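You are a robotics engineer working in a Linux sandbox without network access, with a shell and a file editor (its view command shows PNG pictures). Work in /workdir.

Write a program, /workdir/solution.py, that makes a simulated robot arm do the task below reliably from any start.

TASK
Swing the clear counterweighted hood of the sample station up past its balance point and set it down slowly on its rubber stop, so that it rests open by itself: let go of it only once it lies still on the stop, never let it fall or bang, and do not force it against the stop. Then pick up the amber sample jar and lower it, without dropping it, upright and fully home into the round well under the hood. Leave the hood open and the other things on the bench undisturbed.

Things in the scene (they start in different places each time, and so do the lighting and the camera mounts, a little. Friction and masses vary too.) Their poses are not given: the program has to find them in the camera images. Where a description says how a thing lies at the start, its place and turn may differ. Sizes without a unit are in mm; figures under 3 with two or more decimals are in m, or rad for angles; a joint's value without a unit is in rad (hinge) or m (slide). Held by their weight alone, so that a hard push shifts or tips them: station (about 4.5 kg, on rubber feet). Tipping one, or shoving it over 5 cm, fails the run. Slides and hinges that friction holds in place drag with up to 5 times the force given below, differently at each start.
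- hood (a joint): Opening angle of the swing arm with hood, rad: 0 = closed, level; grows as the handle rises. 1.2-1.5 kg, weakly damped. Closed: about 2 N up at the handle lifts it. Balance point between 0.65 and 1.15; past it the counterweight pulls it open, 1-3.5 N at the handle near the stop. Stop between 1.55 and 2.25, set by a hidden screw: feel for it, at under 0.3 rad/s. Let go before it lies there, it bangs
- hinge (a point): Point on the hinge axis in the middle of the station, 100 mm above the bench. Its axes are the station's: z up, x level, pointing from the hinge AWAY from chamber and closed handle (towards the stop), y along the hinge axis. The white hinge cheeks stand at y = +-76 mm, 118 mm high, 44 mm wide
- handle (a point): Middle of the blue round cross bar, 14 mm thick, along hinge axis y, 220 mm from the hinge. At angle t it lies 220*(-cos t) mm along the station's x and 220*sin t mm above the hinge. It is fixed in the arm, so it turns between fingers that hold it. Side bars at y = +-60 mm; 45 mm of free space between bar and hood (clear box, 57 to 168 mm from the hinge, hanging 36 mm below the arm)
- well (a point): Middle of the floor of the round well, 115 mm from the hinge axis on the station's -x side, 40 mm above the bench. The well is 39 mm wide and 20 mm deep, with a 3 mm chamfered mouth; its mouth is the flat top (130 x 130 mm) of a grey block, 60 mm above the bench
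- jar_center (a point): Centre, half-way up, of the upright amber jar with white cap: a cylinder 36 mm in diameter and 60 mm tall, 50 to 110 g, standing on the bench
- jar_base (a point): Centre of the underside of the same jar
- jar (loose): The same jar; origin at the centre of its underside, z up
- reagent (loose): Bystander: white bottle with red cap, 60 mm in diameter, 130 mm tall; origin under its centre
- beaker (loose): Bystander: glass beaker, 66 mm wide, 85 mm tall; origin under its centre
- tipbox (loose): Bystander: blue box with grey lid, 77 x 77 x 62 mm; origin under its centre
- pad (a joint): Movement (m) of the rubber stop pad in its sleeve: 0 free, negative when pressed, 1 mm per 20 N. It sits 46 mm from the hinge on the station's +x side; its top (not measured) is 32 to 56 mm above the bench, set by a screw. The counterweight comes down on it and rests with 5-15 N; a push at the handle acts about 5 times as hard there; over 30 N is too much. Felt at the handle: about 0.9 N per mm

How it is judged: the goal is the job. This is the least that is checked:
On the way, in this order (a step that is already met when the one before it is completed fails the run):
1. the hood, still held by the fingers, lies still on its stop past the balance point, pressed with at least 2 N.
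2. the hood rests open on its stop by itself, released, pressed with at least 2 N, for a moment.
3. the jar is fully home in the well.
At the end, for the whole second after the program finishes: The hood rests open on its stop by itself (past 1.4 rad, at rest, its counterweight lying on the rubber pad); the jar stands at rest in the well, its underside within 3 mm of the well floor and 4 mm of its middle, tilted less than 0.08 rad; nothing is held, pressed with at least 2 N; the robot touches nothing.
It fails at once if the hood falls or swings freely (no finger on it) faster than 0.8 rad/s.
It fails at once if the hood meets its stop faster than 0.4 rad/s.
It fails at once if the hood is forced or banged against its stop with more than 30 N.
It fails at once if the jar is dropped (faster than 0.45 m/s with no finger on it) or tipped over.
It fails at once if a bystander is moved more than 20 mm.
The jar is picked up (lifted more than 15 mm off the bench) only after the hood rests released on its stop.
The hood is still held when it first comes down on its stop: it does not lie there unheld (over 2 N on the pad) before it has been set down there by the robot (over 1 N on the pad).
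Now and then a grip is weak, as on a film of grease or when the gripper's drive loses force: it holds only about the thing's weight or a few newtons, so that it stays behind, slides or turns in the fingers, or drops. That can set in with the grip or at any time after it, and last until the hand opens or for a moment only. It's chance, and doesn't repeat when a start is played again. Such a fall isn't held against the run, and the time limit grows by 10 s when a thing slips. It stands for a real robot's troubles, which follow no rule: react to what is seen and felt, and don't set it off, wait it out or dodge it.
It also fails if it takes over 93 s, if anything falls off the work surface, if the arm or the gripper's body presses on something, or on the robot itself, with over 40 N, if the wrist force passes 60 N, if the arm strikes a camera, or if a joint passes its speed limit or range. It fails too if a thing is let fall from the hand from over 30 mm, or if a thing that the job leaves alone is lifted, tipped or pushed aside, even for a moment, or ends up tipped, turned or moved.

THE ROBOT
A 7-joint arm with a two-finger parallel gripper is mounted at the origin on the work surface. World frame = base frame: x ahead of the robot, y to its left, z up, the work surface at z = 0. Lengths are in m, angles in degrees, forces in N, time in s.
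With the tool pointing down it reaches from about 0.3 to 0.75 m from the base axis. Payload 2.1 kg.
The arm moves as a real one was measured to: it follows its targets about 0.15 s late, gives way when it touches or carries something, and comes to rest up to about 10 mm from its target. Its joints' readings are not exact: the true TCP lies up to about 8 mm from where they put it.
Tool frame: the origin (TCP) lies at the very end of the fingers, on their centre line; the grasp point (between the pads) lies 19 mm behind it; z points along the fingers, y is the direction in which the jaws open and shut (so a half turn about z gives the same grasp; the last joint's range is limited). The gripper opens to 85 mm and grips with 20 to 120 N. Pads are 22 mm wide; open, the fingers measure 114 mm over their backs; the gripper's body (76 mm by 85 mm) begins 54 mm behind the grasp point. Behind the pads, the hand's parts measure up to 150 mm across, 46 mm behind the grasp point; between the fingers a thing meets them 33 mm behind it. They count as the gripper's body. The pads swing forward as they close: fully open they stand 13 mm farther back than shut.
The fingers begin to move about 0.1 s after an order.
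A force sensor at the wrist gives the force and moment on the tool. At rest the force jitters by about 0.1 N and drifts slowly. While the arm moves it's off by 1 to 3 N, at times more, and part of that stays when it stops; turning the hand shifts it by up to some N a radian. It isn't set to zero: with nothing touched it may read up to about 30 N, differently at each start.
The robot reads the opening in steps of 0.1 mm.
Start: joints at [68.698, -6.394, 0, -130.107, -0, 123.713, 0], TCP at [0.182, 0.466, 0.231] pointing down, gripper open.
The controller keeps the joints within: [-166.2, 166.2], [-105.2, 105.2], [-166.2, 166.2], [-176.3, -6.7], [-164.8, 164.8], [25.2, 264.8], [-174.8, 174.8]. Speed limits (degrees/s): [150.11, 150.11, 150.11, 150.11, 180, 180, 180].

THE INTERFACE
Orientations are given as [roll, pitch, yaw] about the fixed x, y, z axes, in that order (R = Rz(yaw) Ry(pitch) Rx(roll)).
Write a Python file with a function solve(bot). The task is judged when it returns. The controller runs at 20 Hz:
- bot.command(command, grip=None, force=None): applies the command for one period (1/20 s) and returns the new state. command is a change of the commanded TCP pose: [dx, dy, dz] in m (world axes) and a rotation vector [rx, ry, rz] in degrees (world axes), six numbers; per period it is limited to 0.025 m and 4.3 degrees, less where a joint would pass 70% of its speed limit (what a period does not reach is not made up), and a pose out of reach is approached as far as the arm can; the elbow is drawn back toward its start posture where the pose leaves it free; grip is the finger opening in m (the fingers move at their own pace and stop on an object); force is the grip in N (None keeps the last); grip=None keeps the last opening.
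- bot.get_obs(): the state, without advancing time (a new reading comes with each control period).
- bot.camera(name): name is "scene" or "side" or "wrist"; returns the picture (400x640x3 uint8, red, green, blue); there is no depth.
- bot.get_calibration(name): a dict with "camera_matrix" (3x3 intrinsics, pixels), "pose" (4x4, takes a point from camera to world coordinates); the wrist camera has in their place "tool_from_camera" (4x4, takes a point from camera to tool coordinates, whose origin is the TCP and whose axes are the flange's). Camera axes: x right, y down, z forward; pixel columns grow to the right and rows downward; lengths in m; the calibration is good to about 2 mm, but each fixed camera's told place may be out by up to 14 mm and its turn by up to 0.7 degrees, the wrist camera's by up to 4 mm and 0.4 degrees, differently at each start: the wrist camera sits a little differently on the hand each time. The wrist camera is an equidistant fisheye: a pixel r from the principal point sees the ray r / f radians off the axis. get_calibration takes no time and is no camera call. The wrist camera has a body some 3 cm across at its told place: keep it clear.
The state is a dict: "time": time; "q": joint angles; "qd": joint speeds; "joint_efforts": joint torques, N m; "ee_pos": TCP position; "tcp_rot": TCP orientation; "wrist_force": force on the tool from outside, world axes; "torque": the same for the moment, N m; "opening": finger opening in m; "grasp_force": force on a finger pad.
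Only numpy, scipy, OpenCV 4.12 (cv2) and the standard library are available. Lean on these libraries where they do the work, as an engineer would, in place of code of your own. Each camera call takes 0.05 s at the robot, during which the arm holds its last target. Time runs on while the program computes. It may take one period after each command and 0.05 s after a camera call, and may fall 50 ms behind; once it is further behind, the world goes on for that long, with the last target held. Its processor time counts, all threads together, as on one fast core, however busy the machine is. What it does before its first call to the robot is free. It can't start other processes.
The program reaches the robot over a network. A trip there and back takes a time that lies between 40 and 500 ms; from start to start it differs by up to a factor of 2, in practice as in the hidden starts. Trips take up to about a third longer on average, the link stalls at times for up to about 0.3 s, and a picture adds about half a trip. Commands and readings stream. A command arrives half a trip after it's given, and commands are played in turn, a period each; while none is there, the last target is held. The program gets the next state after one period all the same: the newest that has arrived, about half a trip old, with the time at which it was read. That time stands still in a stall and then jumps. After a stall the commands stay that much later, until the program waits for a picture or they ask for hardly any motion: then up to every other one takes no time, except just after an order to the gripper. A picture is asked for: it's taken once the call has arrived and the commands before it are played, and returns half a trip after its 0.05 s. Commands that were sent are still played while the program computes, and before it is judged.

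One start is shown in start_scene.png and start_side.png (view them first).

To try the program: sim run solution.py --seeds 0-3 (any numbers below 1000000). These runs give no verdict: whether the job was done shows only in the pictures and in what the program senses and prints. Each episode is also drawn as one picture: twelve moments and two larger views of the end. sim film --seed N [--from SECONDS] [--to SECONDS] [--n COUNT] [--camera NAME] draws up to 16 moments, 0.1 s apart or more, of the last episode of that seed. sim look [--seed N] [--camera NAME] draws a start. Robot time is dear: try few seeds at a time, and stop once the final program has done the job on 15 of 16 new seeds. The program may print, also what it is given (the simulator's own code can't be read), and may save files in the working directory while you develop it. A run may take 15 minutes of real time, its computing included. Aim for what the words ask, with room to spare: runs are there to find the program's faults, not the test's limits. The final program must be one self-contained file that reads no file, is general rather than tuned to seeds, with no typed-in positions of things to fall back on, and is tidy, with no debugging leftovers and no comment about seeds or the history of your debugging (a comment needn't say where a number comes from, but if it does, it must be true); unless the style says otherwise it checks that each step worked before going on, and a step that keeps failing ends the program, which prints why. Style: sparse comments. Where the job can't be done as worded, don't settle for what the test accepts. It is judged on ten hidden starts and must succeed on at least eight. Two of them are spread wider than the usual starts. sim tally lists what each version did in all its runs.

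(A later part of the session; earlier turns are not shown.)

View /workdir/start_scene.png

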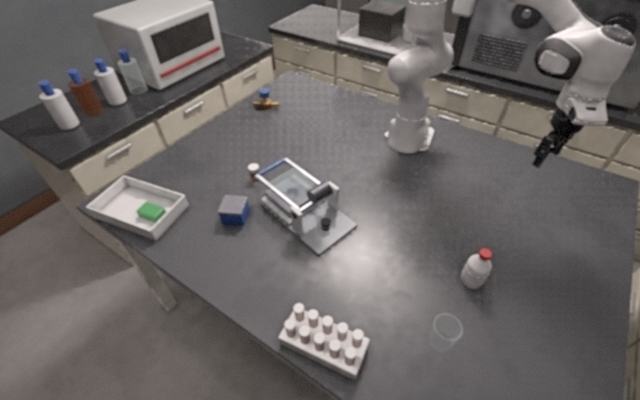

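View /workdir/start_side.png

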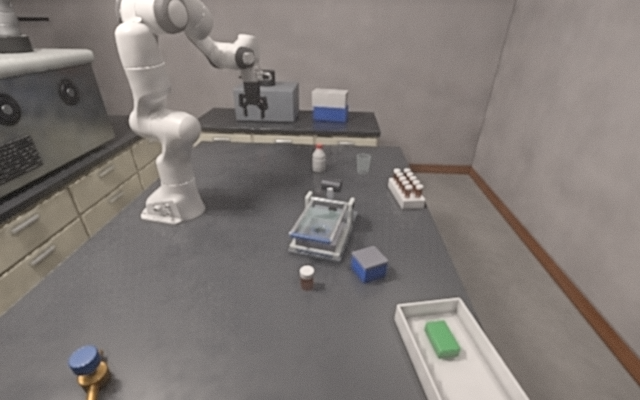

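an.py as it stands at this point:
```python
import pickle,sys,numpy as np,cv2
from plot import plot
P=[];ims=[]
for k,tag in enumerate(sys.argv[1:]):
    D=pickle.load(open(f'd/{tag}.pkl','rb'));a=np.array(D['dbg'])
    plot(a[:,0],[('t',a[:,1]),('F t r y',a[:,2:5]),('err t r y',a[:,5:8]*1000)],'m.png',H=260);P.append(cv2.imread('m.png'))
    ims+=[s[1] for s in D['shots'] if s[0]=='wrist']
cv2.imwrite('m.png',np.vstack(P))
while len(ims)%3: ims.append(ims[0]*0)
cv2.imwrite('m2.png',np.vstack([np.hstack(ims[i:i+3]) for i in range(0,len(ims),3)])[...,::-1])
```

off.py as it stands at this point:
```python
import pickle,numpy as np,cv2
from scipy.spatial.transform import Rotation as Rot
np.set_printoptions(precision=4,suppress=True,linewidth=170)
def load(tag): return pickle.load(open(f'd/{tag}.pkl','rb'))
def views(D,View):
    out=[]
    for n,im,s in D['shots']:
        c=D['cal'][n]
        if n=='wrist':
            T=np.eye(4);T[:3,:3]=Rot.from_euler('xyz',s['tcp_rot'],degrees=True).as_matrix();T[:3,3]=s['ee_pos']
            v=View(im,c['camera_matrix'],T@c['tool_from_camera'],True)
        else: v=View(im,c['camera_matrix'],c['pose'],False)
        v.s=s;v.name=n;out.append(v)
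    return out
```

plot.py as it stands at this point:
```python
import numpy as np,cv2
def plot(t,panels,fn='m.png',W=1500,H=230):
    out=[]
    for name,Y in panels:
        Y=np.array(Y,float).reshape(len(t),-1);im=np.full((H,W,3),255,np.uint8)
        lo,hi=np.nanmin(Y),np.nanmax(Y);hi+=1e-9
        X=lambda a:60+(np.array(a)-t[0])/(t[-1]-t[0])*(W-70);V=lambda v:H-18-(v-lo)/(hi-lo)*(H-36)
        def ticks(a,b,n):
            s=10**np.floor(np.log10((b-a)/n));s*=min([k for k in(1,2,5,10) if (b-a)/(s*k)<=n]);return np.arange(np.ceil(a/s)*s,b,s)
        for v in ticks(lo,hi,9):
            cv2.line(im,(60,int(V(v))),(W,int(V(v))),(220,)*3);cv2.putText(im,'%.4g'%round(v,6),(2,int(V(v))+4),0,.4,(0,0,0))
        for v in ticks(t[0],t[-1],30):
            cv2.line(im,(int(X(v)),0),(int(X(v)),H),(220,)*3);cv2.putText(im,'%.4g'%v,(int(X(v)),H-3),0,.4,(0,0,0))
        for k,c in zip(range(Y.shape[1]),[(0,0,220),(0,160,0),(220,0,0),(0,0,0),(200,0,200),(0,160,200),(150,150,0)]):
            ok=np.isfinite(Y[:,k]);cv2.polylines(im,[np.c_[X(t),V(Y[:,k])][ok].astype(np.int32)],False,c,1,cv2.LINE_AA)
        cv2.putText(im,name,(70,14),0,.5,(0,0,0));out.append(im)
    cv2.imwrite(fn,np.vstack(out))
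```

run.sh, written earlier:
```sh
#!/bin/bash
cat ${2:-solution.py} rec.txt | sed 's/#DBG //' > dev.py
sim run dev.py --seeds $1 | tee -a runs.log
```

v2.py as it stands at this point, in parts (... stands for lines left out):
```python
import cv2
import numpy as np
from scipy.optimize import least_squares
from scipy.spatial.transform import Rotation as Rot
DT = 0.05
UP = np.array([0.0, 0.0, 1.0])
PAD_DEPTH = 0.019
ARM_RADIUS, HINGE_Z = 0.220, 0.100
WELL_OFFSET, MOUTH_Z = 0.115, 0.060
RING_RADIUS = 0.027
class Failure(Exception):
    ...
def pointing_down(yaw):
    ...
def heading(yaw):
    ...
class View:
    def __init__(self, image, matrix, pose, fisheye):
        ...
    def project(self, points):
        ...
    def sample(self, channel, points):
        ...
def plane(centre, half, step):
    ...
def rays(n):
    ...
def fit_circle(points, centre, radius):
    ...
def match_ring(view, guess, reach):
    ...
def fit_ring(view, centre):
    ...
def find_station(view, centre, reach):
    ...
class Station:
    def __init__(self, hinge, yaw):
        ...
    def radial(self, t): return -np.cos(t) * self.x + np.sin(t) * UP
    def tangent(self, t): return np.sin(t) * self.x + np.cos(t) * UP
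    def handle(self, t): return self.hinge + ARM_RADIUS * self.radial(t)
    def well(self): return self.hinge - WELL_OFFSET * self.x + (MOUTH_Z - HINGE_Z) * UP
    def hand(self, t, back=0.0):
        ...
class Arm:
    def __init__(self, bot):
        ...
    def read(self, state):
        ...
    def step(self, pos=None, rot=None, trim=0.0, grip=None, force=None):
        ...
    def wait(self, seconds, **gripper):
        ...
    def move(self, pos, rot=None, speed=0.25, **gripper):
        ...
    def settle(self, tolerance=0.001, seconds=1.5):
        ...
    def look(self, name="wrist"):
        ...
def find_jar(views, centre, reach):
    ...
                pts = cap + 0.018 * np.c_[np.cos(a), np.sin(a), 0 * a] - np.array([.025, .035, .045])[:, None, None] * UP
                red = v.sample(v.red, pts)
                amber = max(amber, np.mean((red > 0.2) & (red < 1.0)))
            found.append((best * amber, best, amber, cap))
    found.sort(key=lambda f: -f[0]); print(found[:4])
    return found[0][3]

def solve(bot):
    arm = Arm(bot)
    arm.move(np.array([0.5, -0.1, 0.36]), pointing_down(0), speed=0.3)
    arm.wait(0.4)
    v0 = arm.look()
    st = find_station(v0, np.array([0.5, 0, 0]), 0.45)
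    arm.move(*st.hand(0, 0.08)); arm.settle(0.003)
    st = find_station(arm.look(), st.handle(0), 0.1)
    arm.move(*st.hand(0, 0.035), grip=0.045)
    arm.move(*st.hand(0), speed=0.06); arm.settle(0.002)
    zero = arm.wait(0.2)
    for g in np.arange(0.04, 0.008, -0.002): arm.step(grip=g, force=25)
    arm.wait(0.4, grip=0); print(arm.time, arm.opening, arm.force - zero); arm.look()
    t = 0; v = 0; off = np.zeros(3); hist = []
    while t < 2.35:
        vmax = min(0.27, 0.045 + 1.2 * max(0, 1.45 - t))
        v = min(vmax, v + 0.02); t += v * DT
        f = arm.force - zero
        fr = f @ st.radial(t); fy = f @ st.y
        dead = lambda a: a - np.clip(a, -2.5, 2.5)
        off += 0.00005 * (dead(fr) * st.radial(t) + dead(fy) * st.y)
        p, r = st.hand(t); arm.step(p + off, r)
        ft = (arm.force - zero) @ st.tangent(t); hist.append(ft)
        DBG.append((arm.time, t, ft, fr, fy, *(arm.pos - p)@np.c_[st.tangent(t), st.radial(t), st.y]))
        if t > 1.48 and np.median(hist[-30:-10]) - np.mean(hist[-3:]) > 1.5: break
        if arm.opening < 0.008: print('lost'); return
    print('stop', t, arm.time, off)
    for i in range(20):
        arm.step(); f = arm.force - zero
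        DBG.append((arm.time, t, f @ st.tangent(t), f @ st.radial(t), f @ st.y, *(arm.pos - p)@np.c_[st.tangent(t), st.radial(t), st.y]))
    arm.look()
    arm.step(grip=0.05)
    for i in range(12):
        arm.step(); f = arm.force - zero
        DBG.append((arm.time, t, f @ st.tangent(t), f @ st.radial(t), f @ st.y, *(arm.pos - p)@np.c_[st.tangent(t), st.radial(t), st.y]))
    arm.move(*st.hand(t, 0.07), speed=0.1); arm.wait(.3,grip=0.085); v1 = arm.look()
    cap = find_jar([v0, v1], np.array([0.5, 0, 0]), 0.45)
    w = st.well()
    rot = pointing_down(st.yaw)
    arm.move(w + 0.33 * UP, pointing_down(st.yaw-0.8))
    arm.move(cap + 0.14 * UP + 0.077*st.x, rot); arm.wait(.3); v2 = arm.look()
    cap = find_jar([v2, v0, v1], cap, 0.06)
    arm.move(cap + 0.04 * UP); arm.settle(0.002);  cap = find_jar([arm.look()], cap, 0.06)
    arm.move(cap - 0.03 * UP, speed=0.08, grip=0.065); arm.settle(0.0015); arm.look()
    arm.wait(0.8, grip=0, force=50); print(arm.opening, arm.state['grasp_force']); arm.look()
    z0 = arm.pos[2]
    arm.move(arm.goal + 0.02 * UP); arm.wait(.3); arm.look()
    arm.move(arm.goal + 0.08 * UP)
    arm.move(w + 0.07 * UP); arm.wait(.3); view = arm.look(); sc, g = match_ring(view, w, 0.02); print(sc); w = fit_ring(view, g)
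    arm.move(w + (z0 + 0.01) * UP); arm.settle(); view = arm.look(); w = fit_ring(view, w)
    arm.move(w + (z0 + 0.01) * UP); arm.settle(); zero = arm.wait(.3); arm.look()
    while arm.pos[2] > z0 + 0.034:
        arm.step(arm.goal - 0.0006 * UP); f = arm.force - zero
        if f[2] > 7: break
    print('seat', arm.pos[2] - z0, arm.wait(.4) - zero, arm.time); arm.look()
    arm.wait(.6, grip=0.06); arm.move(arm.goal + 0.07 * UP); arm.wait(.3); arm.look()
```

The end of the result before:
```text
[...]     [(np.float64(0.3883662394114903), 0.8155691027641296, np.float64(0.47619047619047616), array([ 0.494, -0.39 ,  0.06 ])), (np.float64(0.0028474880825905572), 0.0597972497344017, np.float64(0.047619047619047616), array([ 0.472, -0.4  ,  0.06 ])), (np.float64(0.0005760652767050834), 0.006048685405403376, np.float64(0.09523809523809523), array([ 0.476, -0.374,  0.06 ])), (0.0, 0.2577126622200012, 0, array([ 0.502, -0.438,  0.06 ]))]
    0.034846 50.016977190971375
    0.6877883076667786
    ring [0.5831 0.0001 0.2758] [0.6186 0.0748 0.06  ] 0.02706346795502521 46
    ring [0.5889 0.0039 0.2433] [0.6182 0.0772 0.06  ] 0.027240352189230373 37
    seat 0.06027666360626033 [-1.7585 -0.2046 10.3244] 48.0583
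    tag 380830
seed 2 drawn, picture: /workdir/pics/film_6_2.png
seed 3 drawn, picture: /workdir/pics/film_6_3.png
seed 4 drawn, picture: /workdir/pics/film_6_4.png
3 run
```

```bash
cd /workdir; python3 an.py 526490 709180 380830; python3 -c "
from off import *
r=[]
for tag in '526490 709180 380830'.split():
    S=load(tag)['shots'];print(len(S))
    r+=[np.hstack([S[i][1][60:400,160:520] for i in idx]) for idx in((5,6,7,8,9),(10,11,12,13,14))]
cv2.imwrite('m2.png',np.vstack(r)[...,::-1])"
```

View /workdir/m2.png

View /workdir/m.png

```text
15
15
15
```

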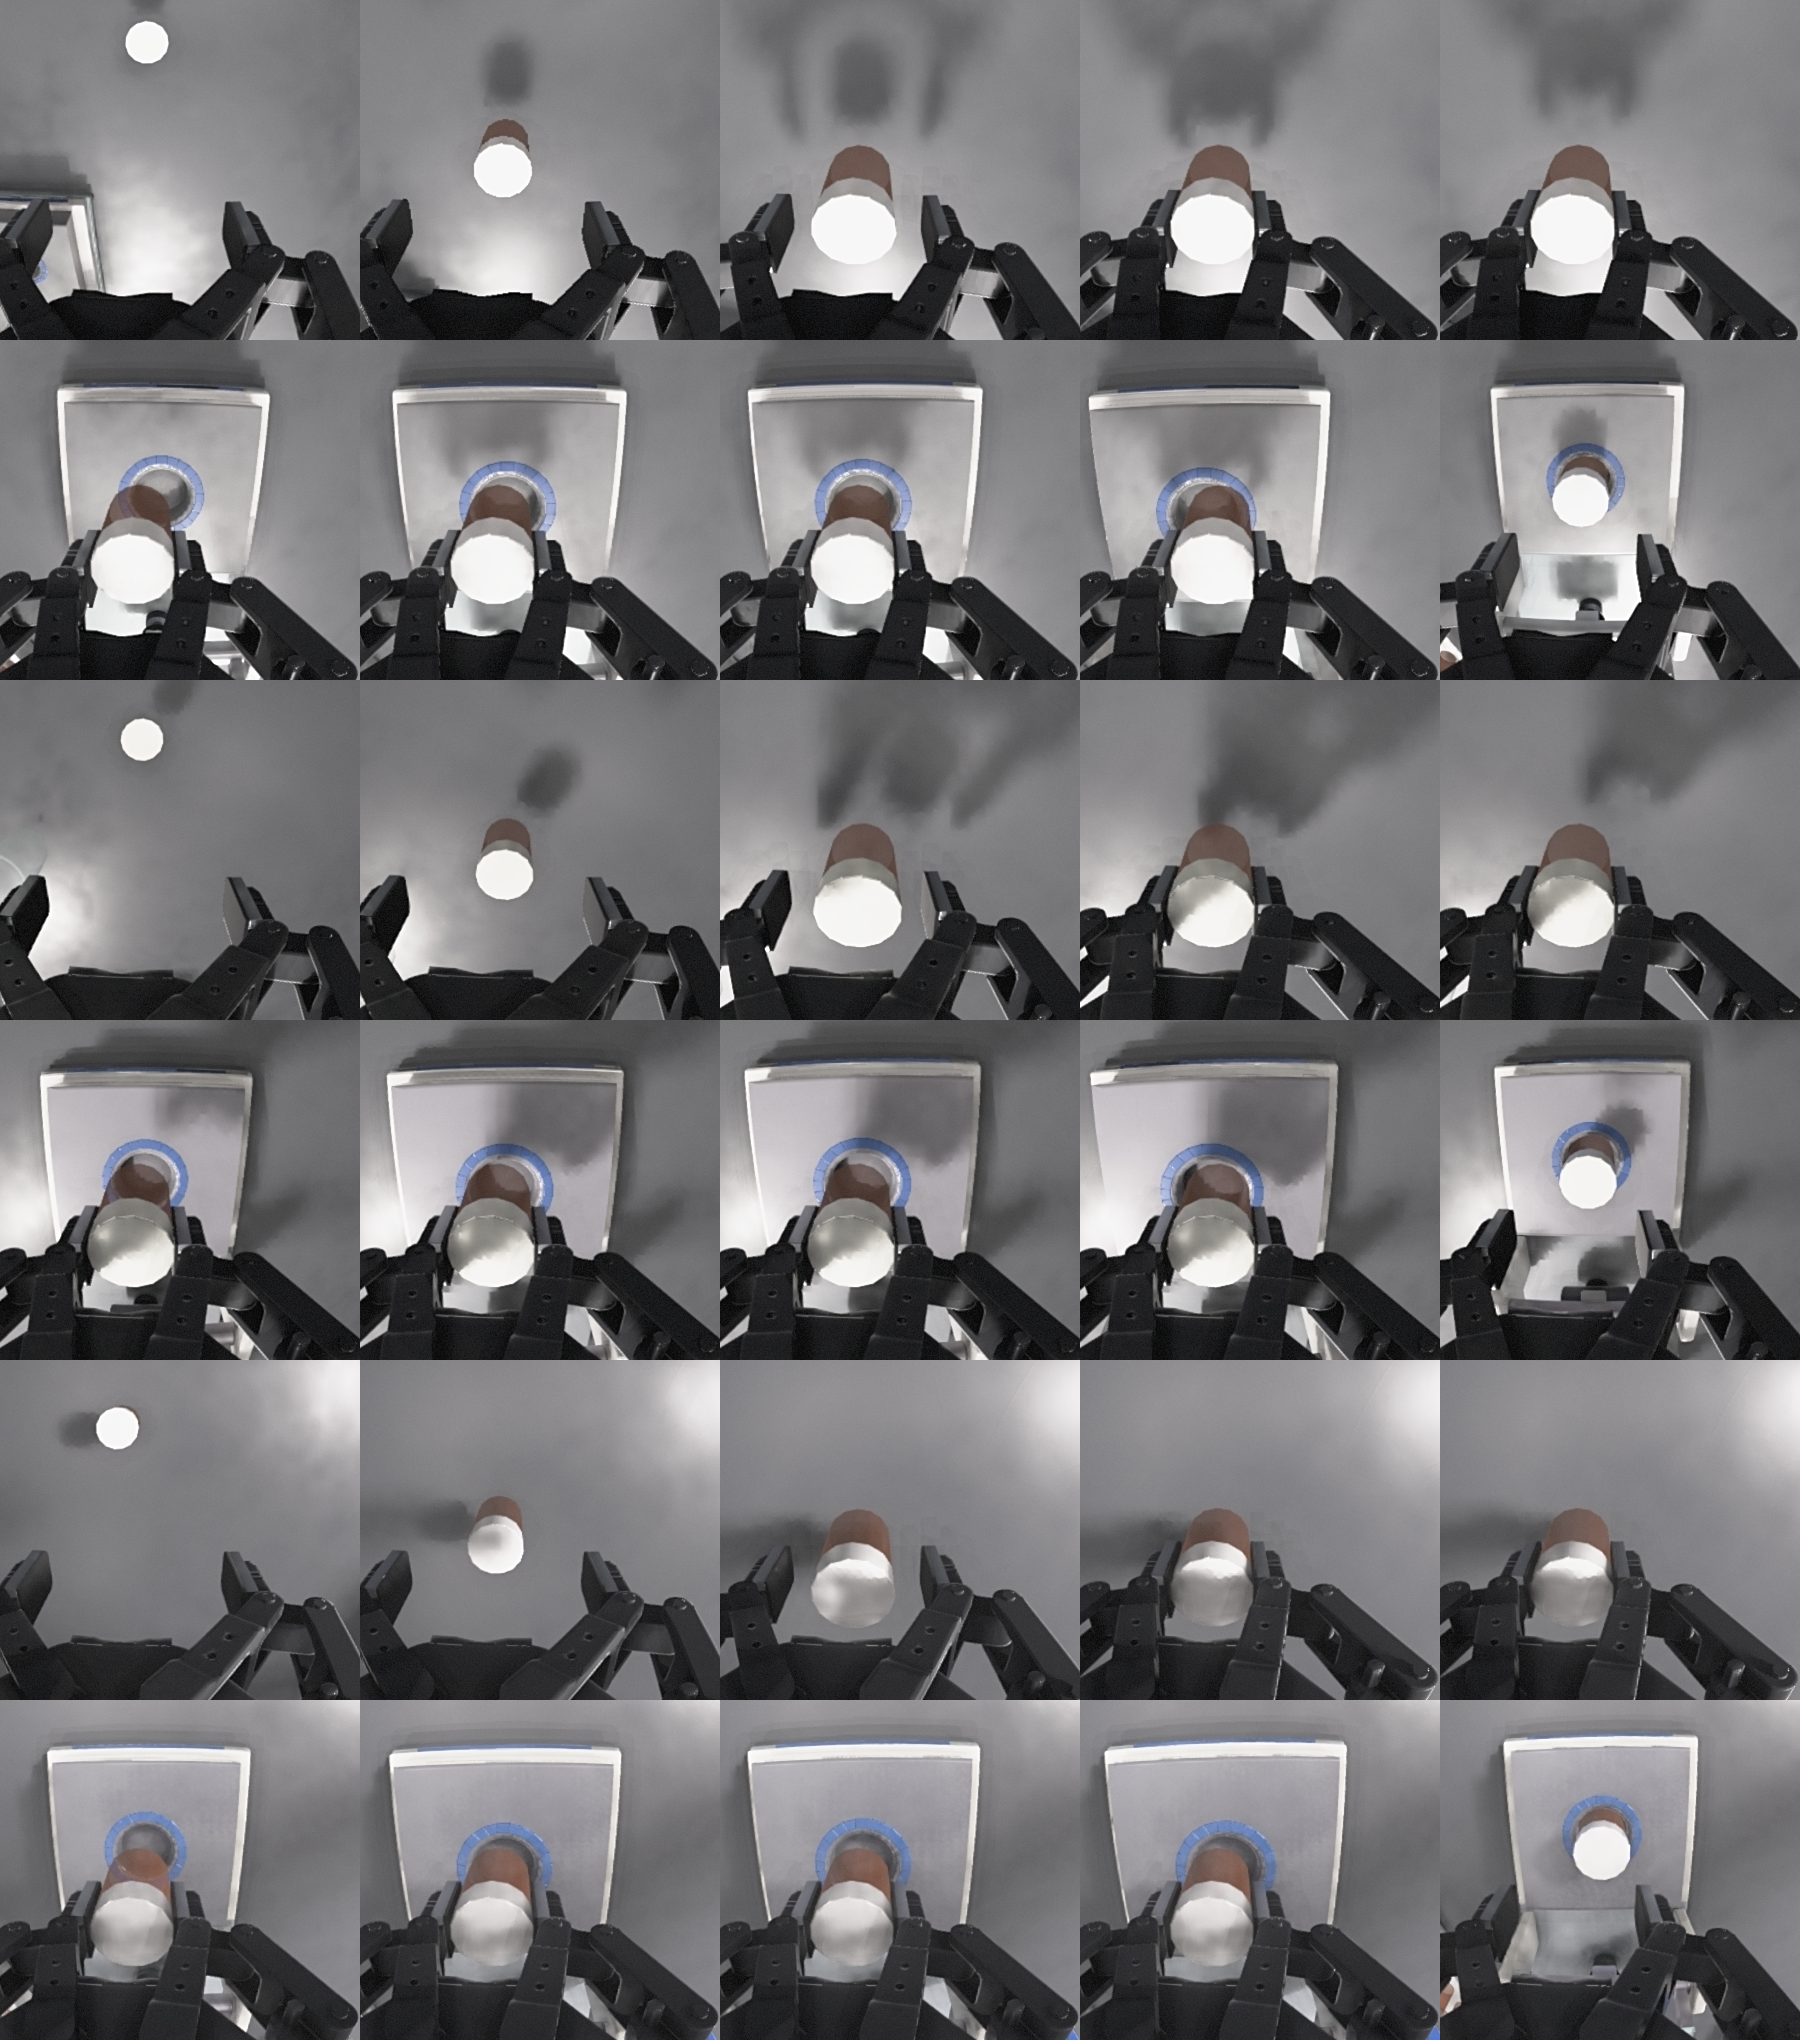

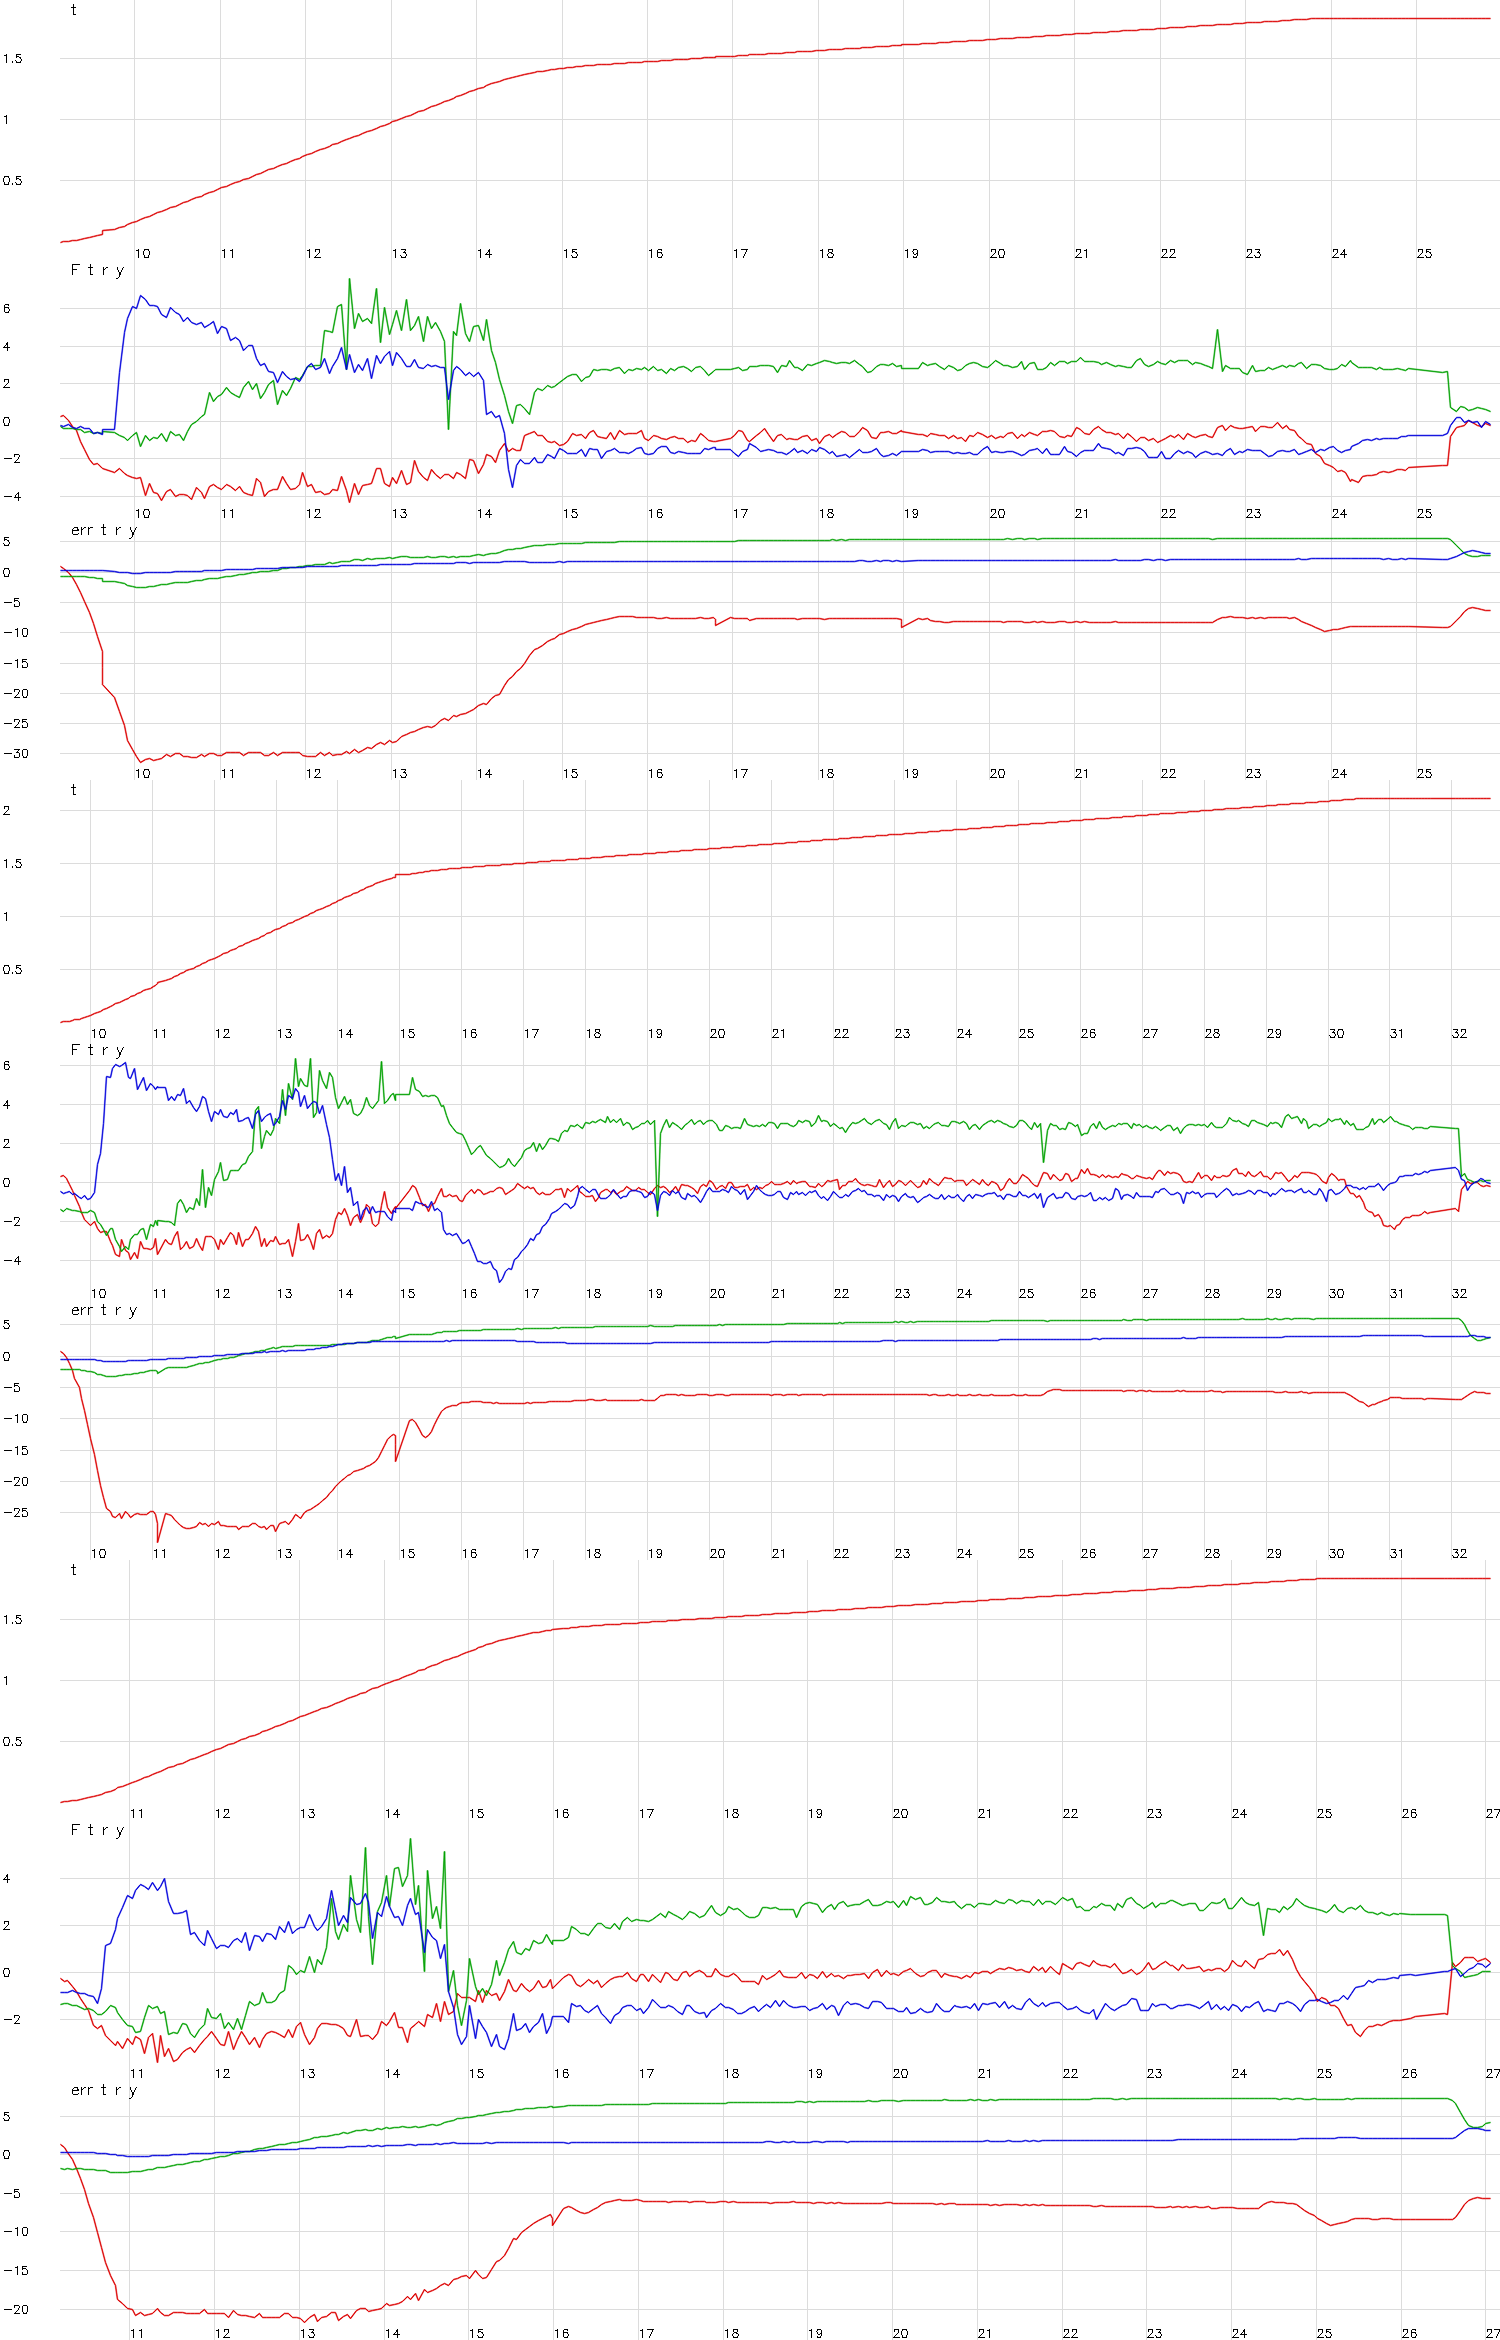

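```bash
cd /workdir; cat > t3.py <<'E'
from off import *
from v2 import *
from plot import plot
import time
def fit_jar(view, base, R=0.018,H=0.046, free=False):
    uv = view.project(base + np.array([0,0,0.025])); 
    red=view.image[...,0]-view.image[...,1]; red=cv2.GaussianBlur(red/(view.grey+30),(0,0),0.7)
    n,lab,st,cen=cv2.connectedComponentsWithStats((red>0.1).astype(np.uint8))
    k=1+np.argmin(np.linalg.norm(cen[1:]-uv,axis=1)+1e3*(st[1:,4]<100))
    level=np.median(red[lab==k])/2
    x,y,w,h=st[k,:4]+[-5,-5,10,10]
    big=cv2.resize(red[y:y+h,x:x+w],None,fx=4,fy=4)
    c=max(cv2.findContours((big>level).astype(np.uint8),0,1)[0],key=len)[::3,0]
    px=(c+.5)/4-.5+[x,y]
    d=(px-view.matrix[:2,2])/view.matrix[0,0];a=np.linalg.norm(d,axis=1)
    ray=np.c_[d*(np.sin(a)/a)[:,None],np.cos(a)]@view.pose[:3,:3].T;s=ray[:,:2]/ray[:,2:]
    def res(p):
        r,hh=(p[3],p[4]) if free else (R,H)
        p0=view.eye[:2]+s*(p[2]-view.eye[2])-p[:2];e=s*hh
        u=np.clip(-np.sum(p0*e,1)/np.sum(e*e,1),0,1)
        return np.maximum(np.linalg.norm(p0+u[:,None]*e,axis=1)-r,0.018-np.linalg.norm(p0+e,axis=1))
    f=least_squares(res,np.r_[base,R,H] if free else base,loss='cauchy',f_scale=.0005,x_scale=.001)
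    return f.x,np.mean(abs(f.fun)<.001),np.median(abs(f.fun)),level,px
P=[];I=[]
for tag,j in(('526490',[.402,-.216,0]),('709180',[.568,-.388,0]),('380830',[.494,-.39,0])):
    D=load(tag);V=views(D,View);row=[]
    for k in range(6,15):
        v=V[k];g=np.array(j) if k<9 else v.s['ee_pos']-[0,0,.03] if k<14 else np.r_[v.s['ee_pos'][:2],.04]
        o=fit_jar(v,g);o2=fit_jar(v,g,free=True)
        print(k,o[0],o[0]-v.s['ee_pos'],np.array(o[1:4]),'|',o2[0])
        im=cv2.resize(v.image[150:300,250:370].astype(np.uint8),None,fx=1.7,fy=1.7)
        for p in o[4]: im[int((p[1]-150+.5)*1.7)%255,int((p[0]-250+.5)*1.7)%204]=(0,255,0)
        row.append(im)
    I.append(np.hstack(row))
    L=D['log'];t=np.array([l[2]['time'] for l in L]);p=np.array([l[2]['ee_pos'] for l in L]);c=p[0]+np.cumsum([l[0][:3] for l in L],0)
    s=(t>V[10].s['time']+.5)&(t<V[13].s['time']+.7);p0=V[12].s['ee_pos']
    plot(t[s],[('pos xy, cmd xy',np.c_[p[s,:2]-p0[:2],c[s,:2]-p0[:2]]*1000),('z',np.c_[p[s,2],c[s,2]]),('qd',np.array([l[2]['qd'] for l in L])[s])],H=200);P.append(cv2.imread('m.png'))
cv2.imwrite('m.png',np.vstack(P));cv2.imwrite('m2.png',np.vstack(I)[...,::-1])
E
python3 t3.py
```

View /workdir/m2.png

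View /workdir/m.png

```text
6 [ 0.4034 -0.2139 -0.0083] [ 0.0012  0.0045 -0.1076] [1.     0.0002 0.0816] | [ 0.401  -0.22    0.0127  0.0167  0.046 ]
7 [ 0.4035 -0.213  -0.0044] [ 0.0014  0.0022 -0.0349] [1.     0.0003 0.0866] | [ 0.4023 -0.2158  0.0041  0.0176  0.0438]
8 [ 0.4043 -0.2134 -0.0041] [ 0.0017  0.0019 -0.0346] [0.9766 0.0003 0.0873] | [ 0.4028 -0.2169  0.0063  0.0174  0.0435]
9 [ 0.4139 -0.2174  0.0086] [ 0.0022  0.0017 -0.0343] [0.8984 0.0003 0.0853] | [ 0.4086 -0.2279  0.036   0.0157  0.0429]
10 [ 0.6251 -0.018   0.0879] [ 0.0024  0.003  -0.0386] [0.7747 0.0005 0.0918] | [ 0.6216 -0.0256  0.1099  0.0166  0.0404]
11 [ 0.6182 -0.0128  0.0675] [ 0.0011  0.0013 -0.0329] [1.     0.0002 0.0906] | [ 0.6168 -0.016   0.0768  0.0173  0.0444]
12 [ 0.6161 -0.0107  0.067 ] [ 0.0012  0.0014 -0.0334] [1.     0.0002 0.094 ] | [ 0.6144 -0.0147  0.0785  0.0172  0.0439]
13 [ 0.6069 -0.0105  0.0576] [ 0.0018  0.0017 -0.0341] [0.9685 0.0002 0.0839] | [ 0.6052 -0.0147  0.0692  0.0172  0.0445]
14 [ 0.6165 -0.0113  0.0278] [ 0.0034  0.0014 -0.1212] [0.6383 0.0005 0.0775] | [ 0.6112 -0.0209  0.0767  0.0164  0.0362]
6 [ 0.5672 -0.3903  0.0007] [-0.0018  0.0189 -0.0988] [1.     0.0002 0.0726] | [ 0.5671 -0.3923  0.0072  0.0178  0.0443]
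7 [ 0.5673 -0.3902  0.0041] [-0.0014 -0.0018 -0.0262] [1.     0.0003 0.0769] | [ 0.5672 -0.3914  0.0087  0.018   0.0436]
8 [ 0.5704 -0.3904  0.0049] [ 0.0014 -0.0018 -0.0256] [0.9193 0.0002 0.0792] | [ 0.5704 -0.391   0.0082  0.0181  0.0438]
9 [ 0.5771 -0.3955  0.0233] [ 0.0015 -0.0025 -0.0233] [0.9408 0.0003 0.0736] | [ 0.5771 -0.3949  0.0234  0.0184  0.0443]
10 [0.5909 0.0386 0.0929] [ 0.001   0.0018 -0.0336] [0.7906 0.0003 0.0925] | [0.5911 0.0299 0.115  0.017  0.0419]
11 [0.5905 0.0415 0.0755] [ 0.0012 -0.002  -0.0244] [0.9652 0.0002 0.0842] | [0.5902 0.0398 0.0807 0.0177 0.0447]
12 [0.589  0.0446 0.0759] [ 0.0014 -0.0021 -0.0247] [0.9619 0.0003 0.091 ] | [0.5887 0.0419 0.0847 0.0175 0.0431]
13 [0.5836 0.0428 0.0684] [ 0.0016 -0.0034 -0.021 ] [0.9281 0.0003 0.069 ] | [0.5831 0.04   0.0765 0.0177 0.0435]
14 [0.5884 0.0464 0.0377] [-0.0014  0.     -0.1103] [0.8526 0.0003 0.0672] | [0.5875 0.0398 0.0663 0.0173 0.0405]
6 [ 0.4962 -0.3891 -0.0042] [ 0.0092  0.0154 -0.1047] [1.     0.0002 0.0735] | [ 0.4942 -0.3935  0.0106  0.0173  0.0439]
7 [ 0.4966 -0.3874 -0.0026] [ 0.0018  0.0032 -0.0317] [0.9923 0.0003 0.0859] | [ 0.4956 -0.3899  0.006   0.0178  0.0428]
8 [ 0.4957 -0.3869 -0.0026] [ 0.0019  0.0027 -0.0323] [0.8524 0.0003 0.0863] | [ 0.4951 -0.3884  0.005   0.0185  0.0414]
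9 [ 0.5002 -0.3915  0.0205] [ 0.0019  0.0014 -0.0288] [0.9084 0.0004 0.0788] | [ 0.4991 -0.393   0.0277  0.0183  0.042 ]
10 [0.6196 0.0766 0.0948] [ 0.0031  0.0048 -0.0383] [0.7927 0.0003 0.1037] | [0.6173 0.0719 0.1094 0.0178 0.0422]
11 [0.6203 0.0766 0.0692] [ 0.0012  0.002  -0.0302] [0.9924 0.0002 0.1025] | [0.6191 0.0737 0.0773 0.0175 0.0443]
12 [0.6202 0.0794 0.0687] [ 0.0013  0.0021 -0.0305] [0.9885 0.0002 0.1031] | [0.6189 0.0764 0.0771 0.0174 0.0442]
13 [0.6222 0.0798 0.0591] [ 0.0014  0.0021 -0.0307] [1.     0.0002 0.1005] | [0.6212 0.0778 0.0655 0.0177 0.0439]
14 [0.6011 0.0247 0.2892] [-0.0288 -0.0538  0.1428] [1.     0.     0.0835] | [0.6001 0.0251 0.1998 0.0047 0.0894]
```

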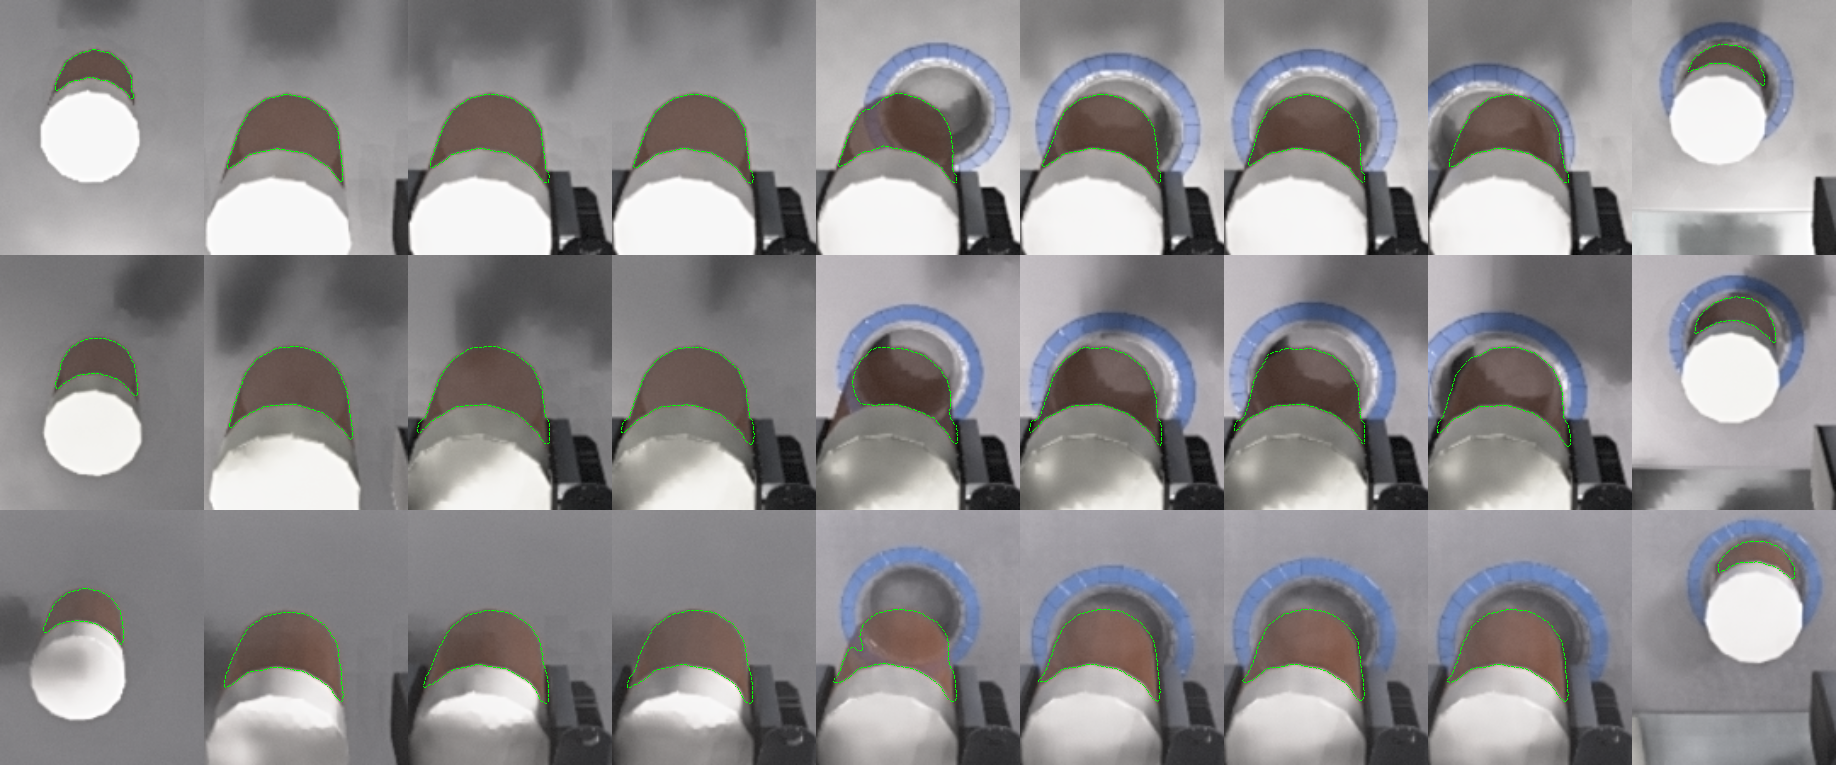

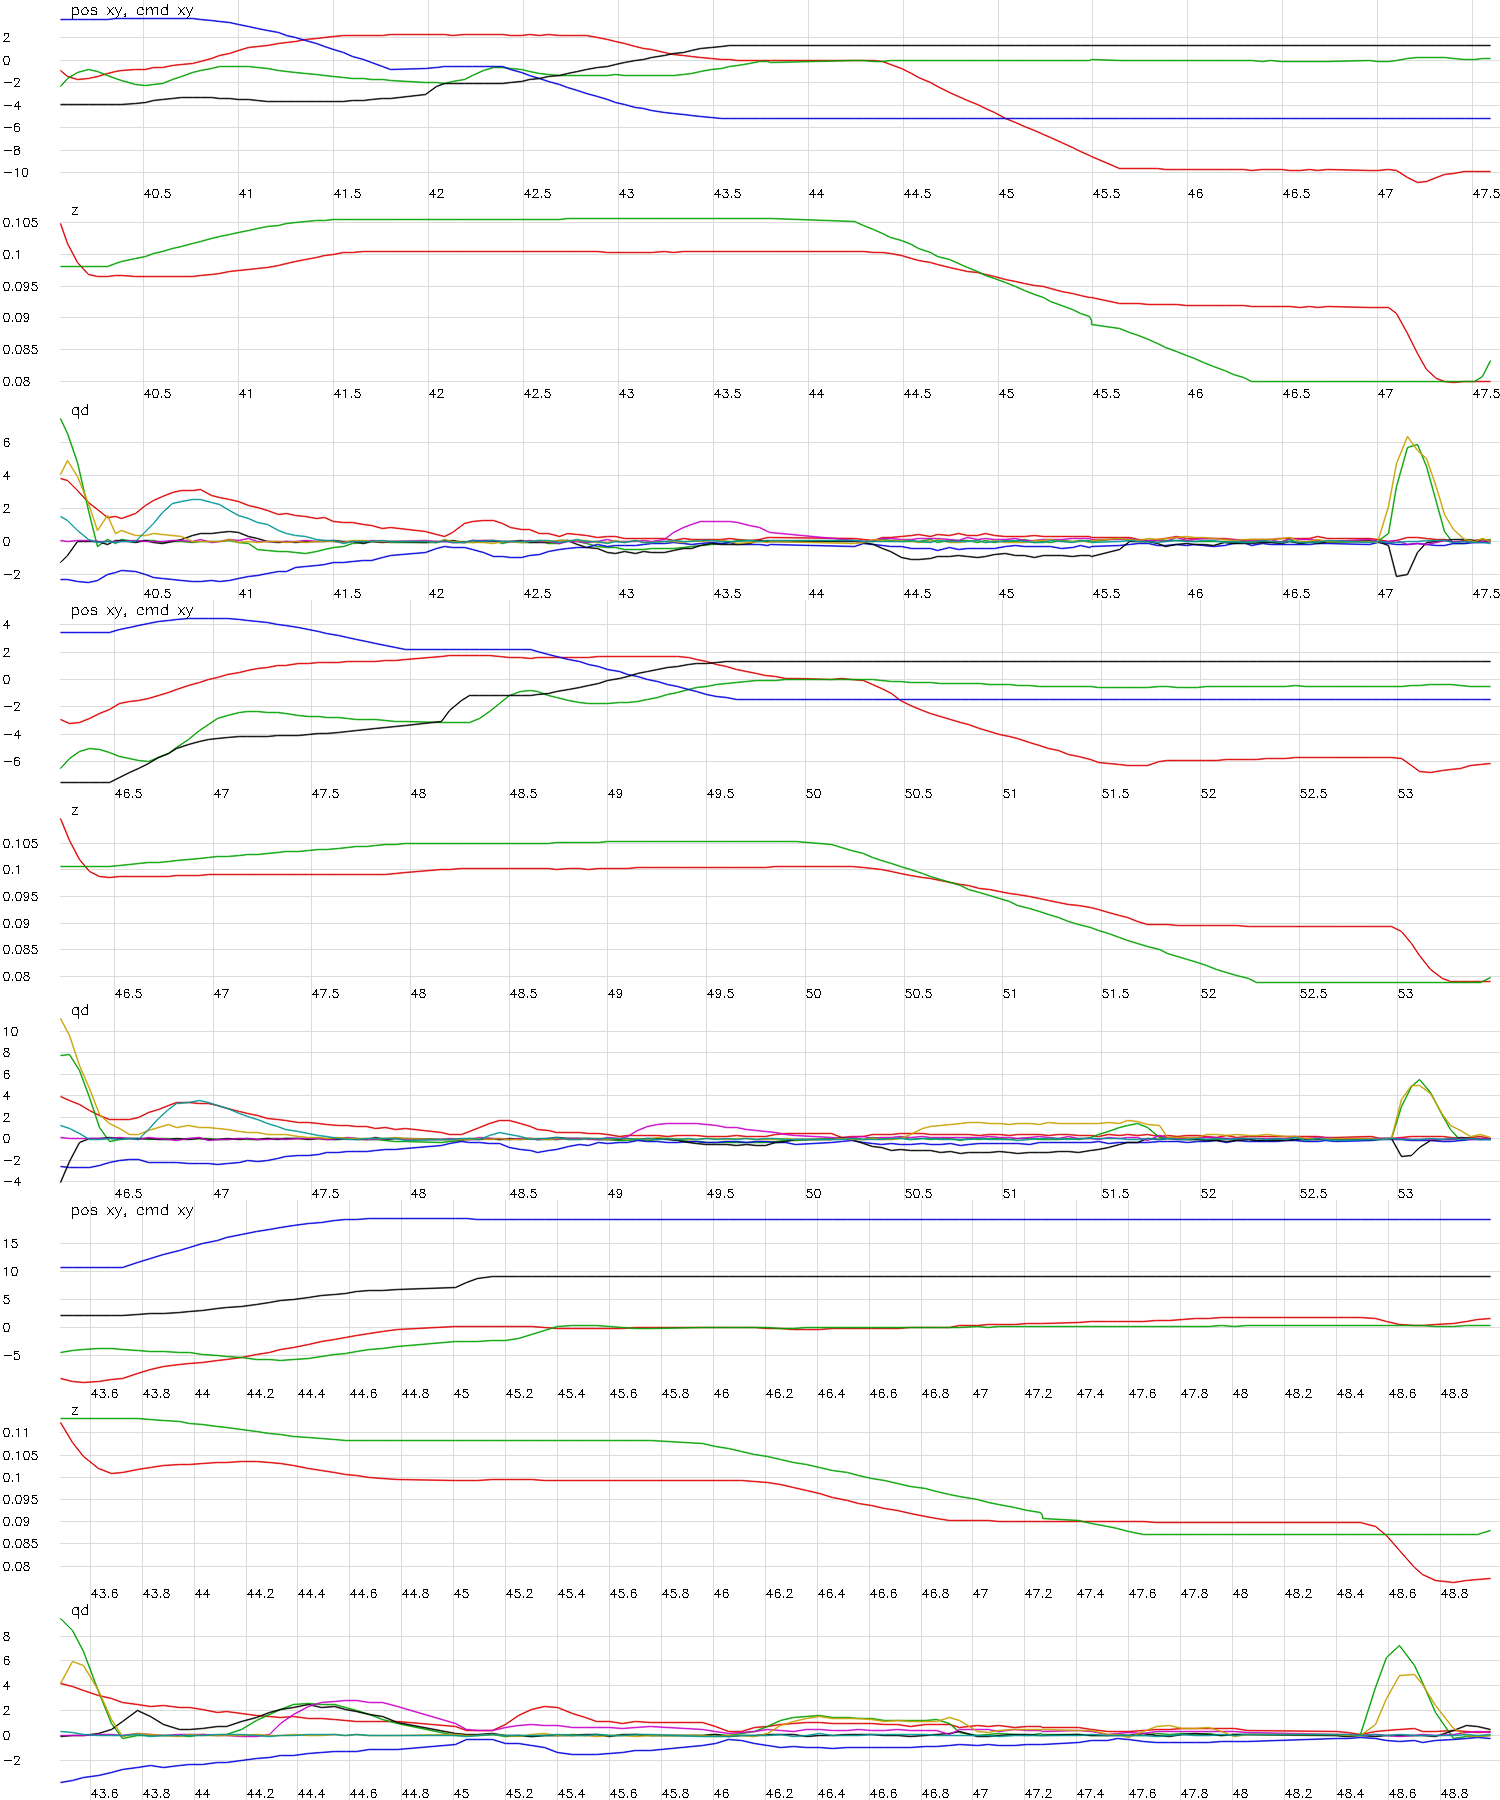

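```bash
cd /workdir; python3 - <<'E'
s=open('v2.py').read()
s=s[:s.index('def solve(bot)')]+'''
def solve(bot):
    arm = Arm(bot)
    rot = Rot.from_rotvec([0.5,0,0]) * pointing_down(0.3)
    arm.move(np.array([0.25, 0.45, 0.02]), rot, grip=0); arm.wait(.5)
    def w():
        a=[]
        for i in range(8): arm.step(); a.append(np.r_[arm.force, arm.state['torque']])
        return np.mean(a[3:],0)
    z = w()
    while arm.force[2]-z[2] < 12 and arm.goal[2]>-.04: arm.step(arm.goal - .001*UP)
    a = w() - z
    F, M = arm.rot.inv().apply(a[:3]), arm.rot.inv().apply(a[3:])
    print(F, M, -M[0]/F[1], M[1]/F[0], arm.pos)
'''
open('v3.py','w').write(s)
E
./run.sh 2 v3.py
```

```text
seed 2: ran (6.42 s)
  peaks (forces smoothed over 0.04 s; joint_speed as a share of its limit): {'wrist_N': 22.09, 'joint_speed': 0.7}
  printed:
    [ -2.7808  -4.197  -17.8083] [ 0.9777 -1.0422  0.0616] 0.23294346631335183 0.37479576739379367 [0.2419 0.4481 0.0065]
    tag 526490
seed 2 drawn, picture: /workdir/pics/film_7_2.png
1 run
```

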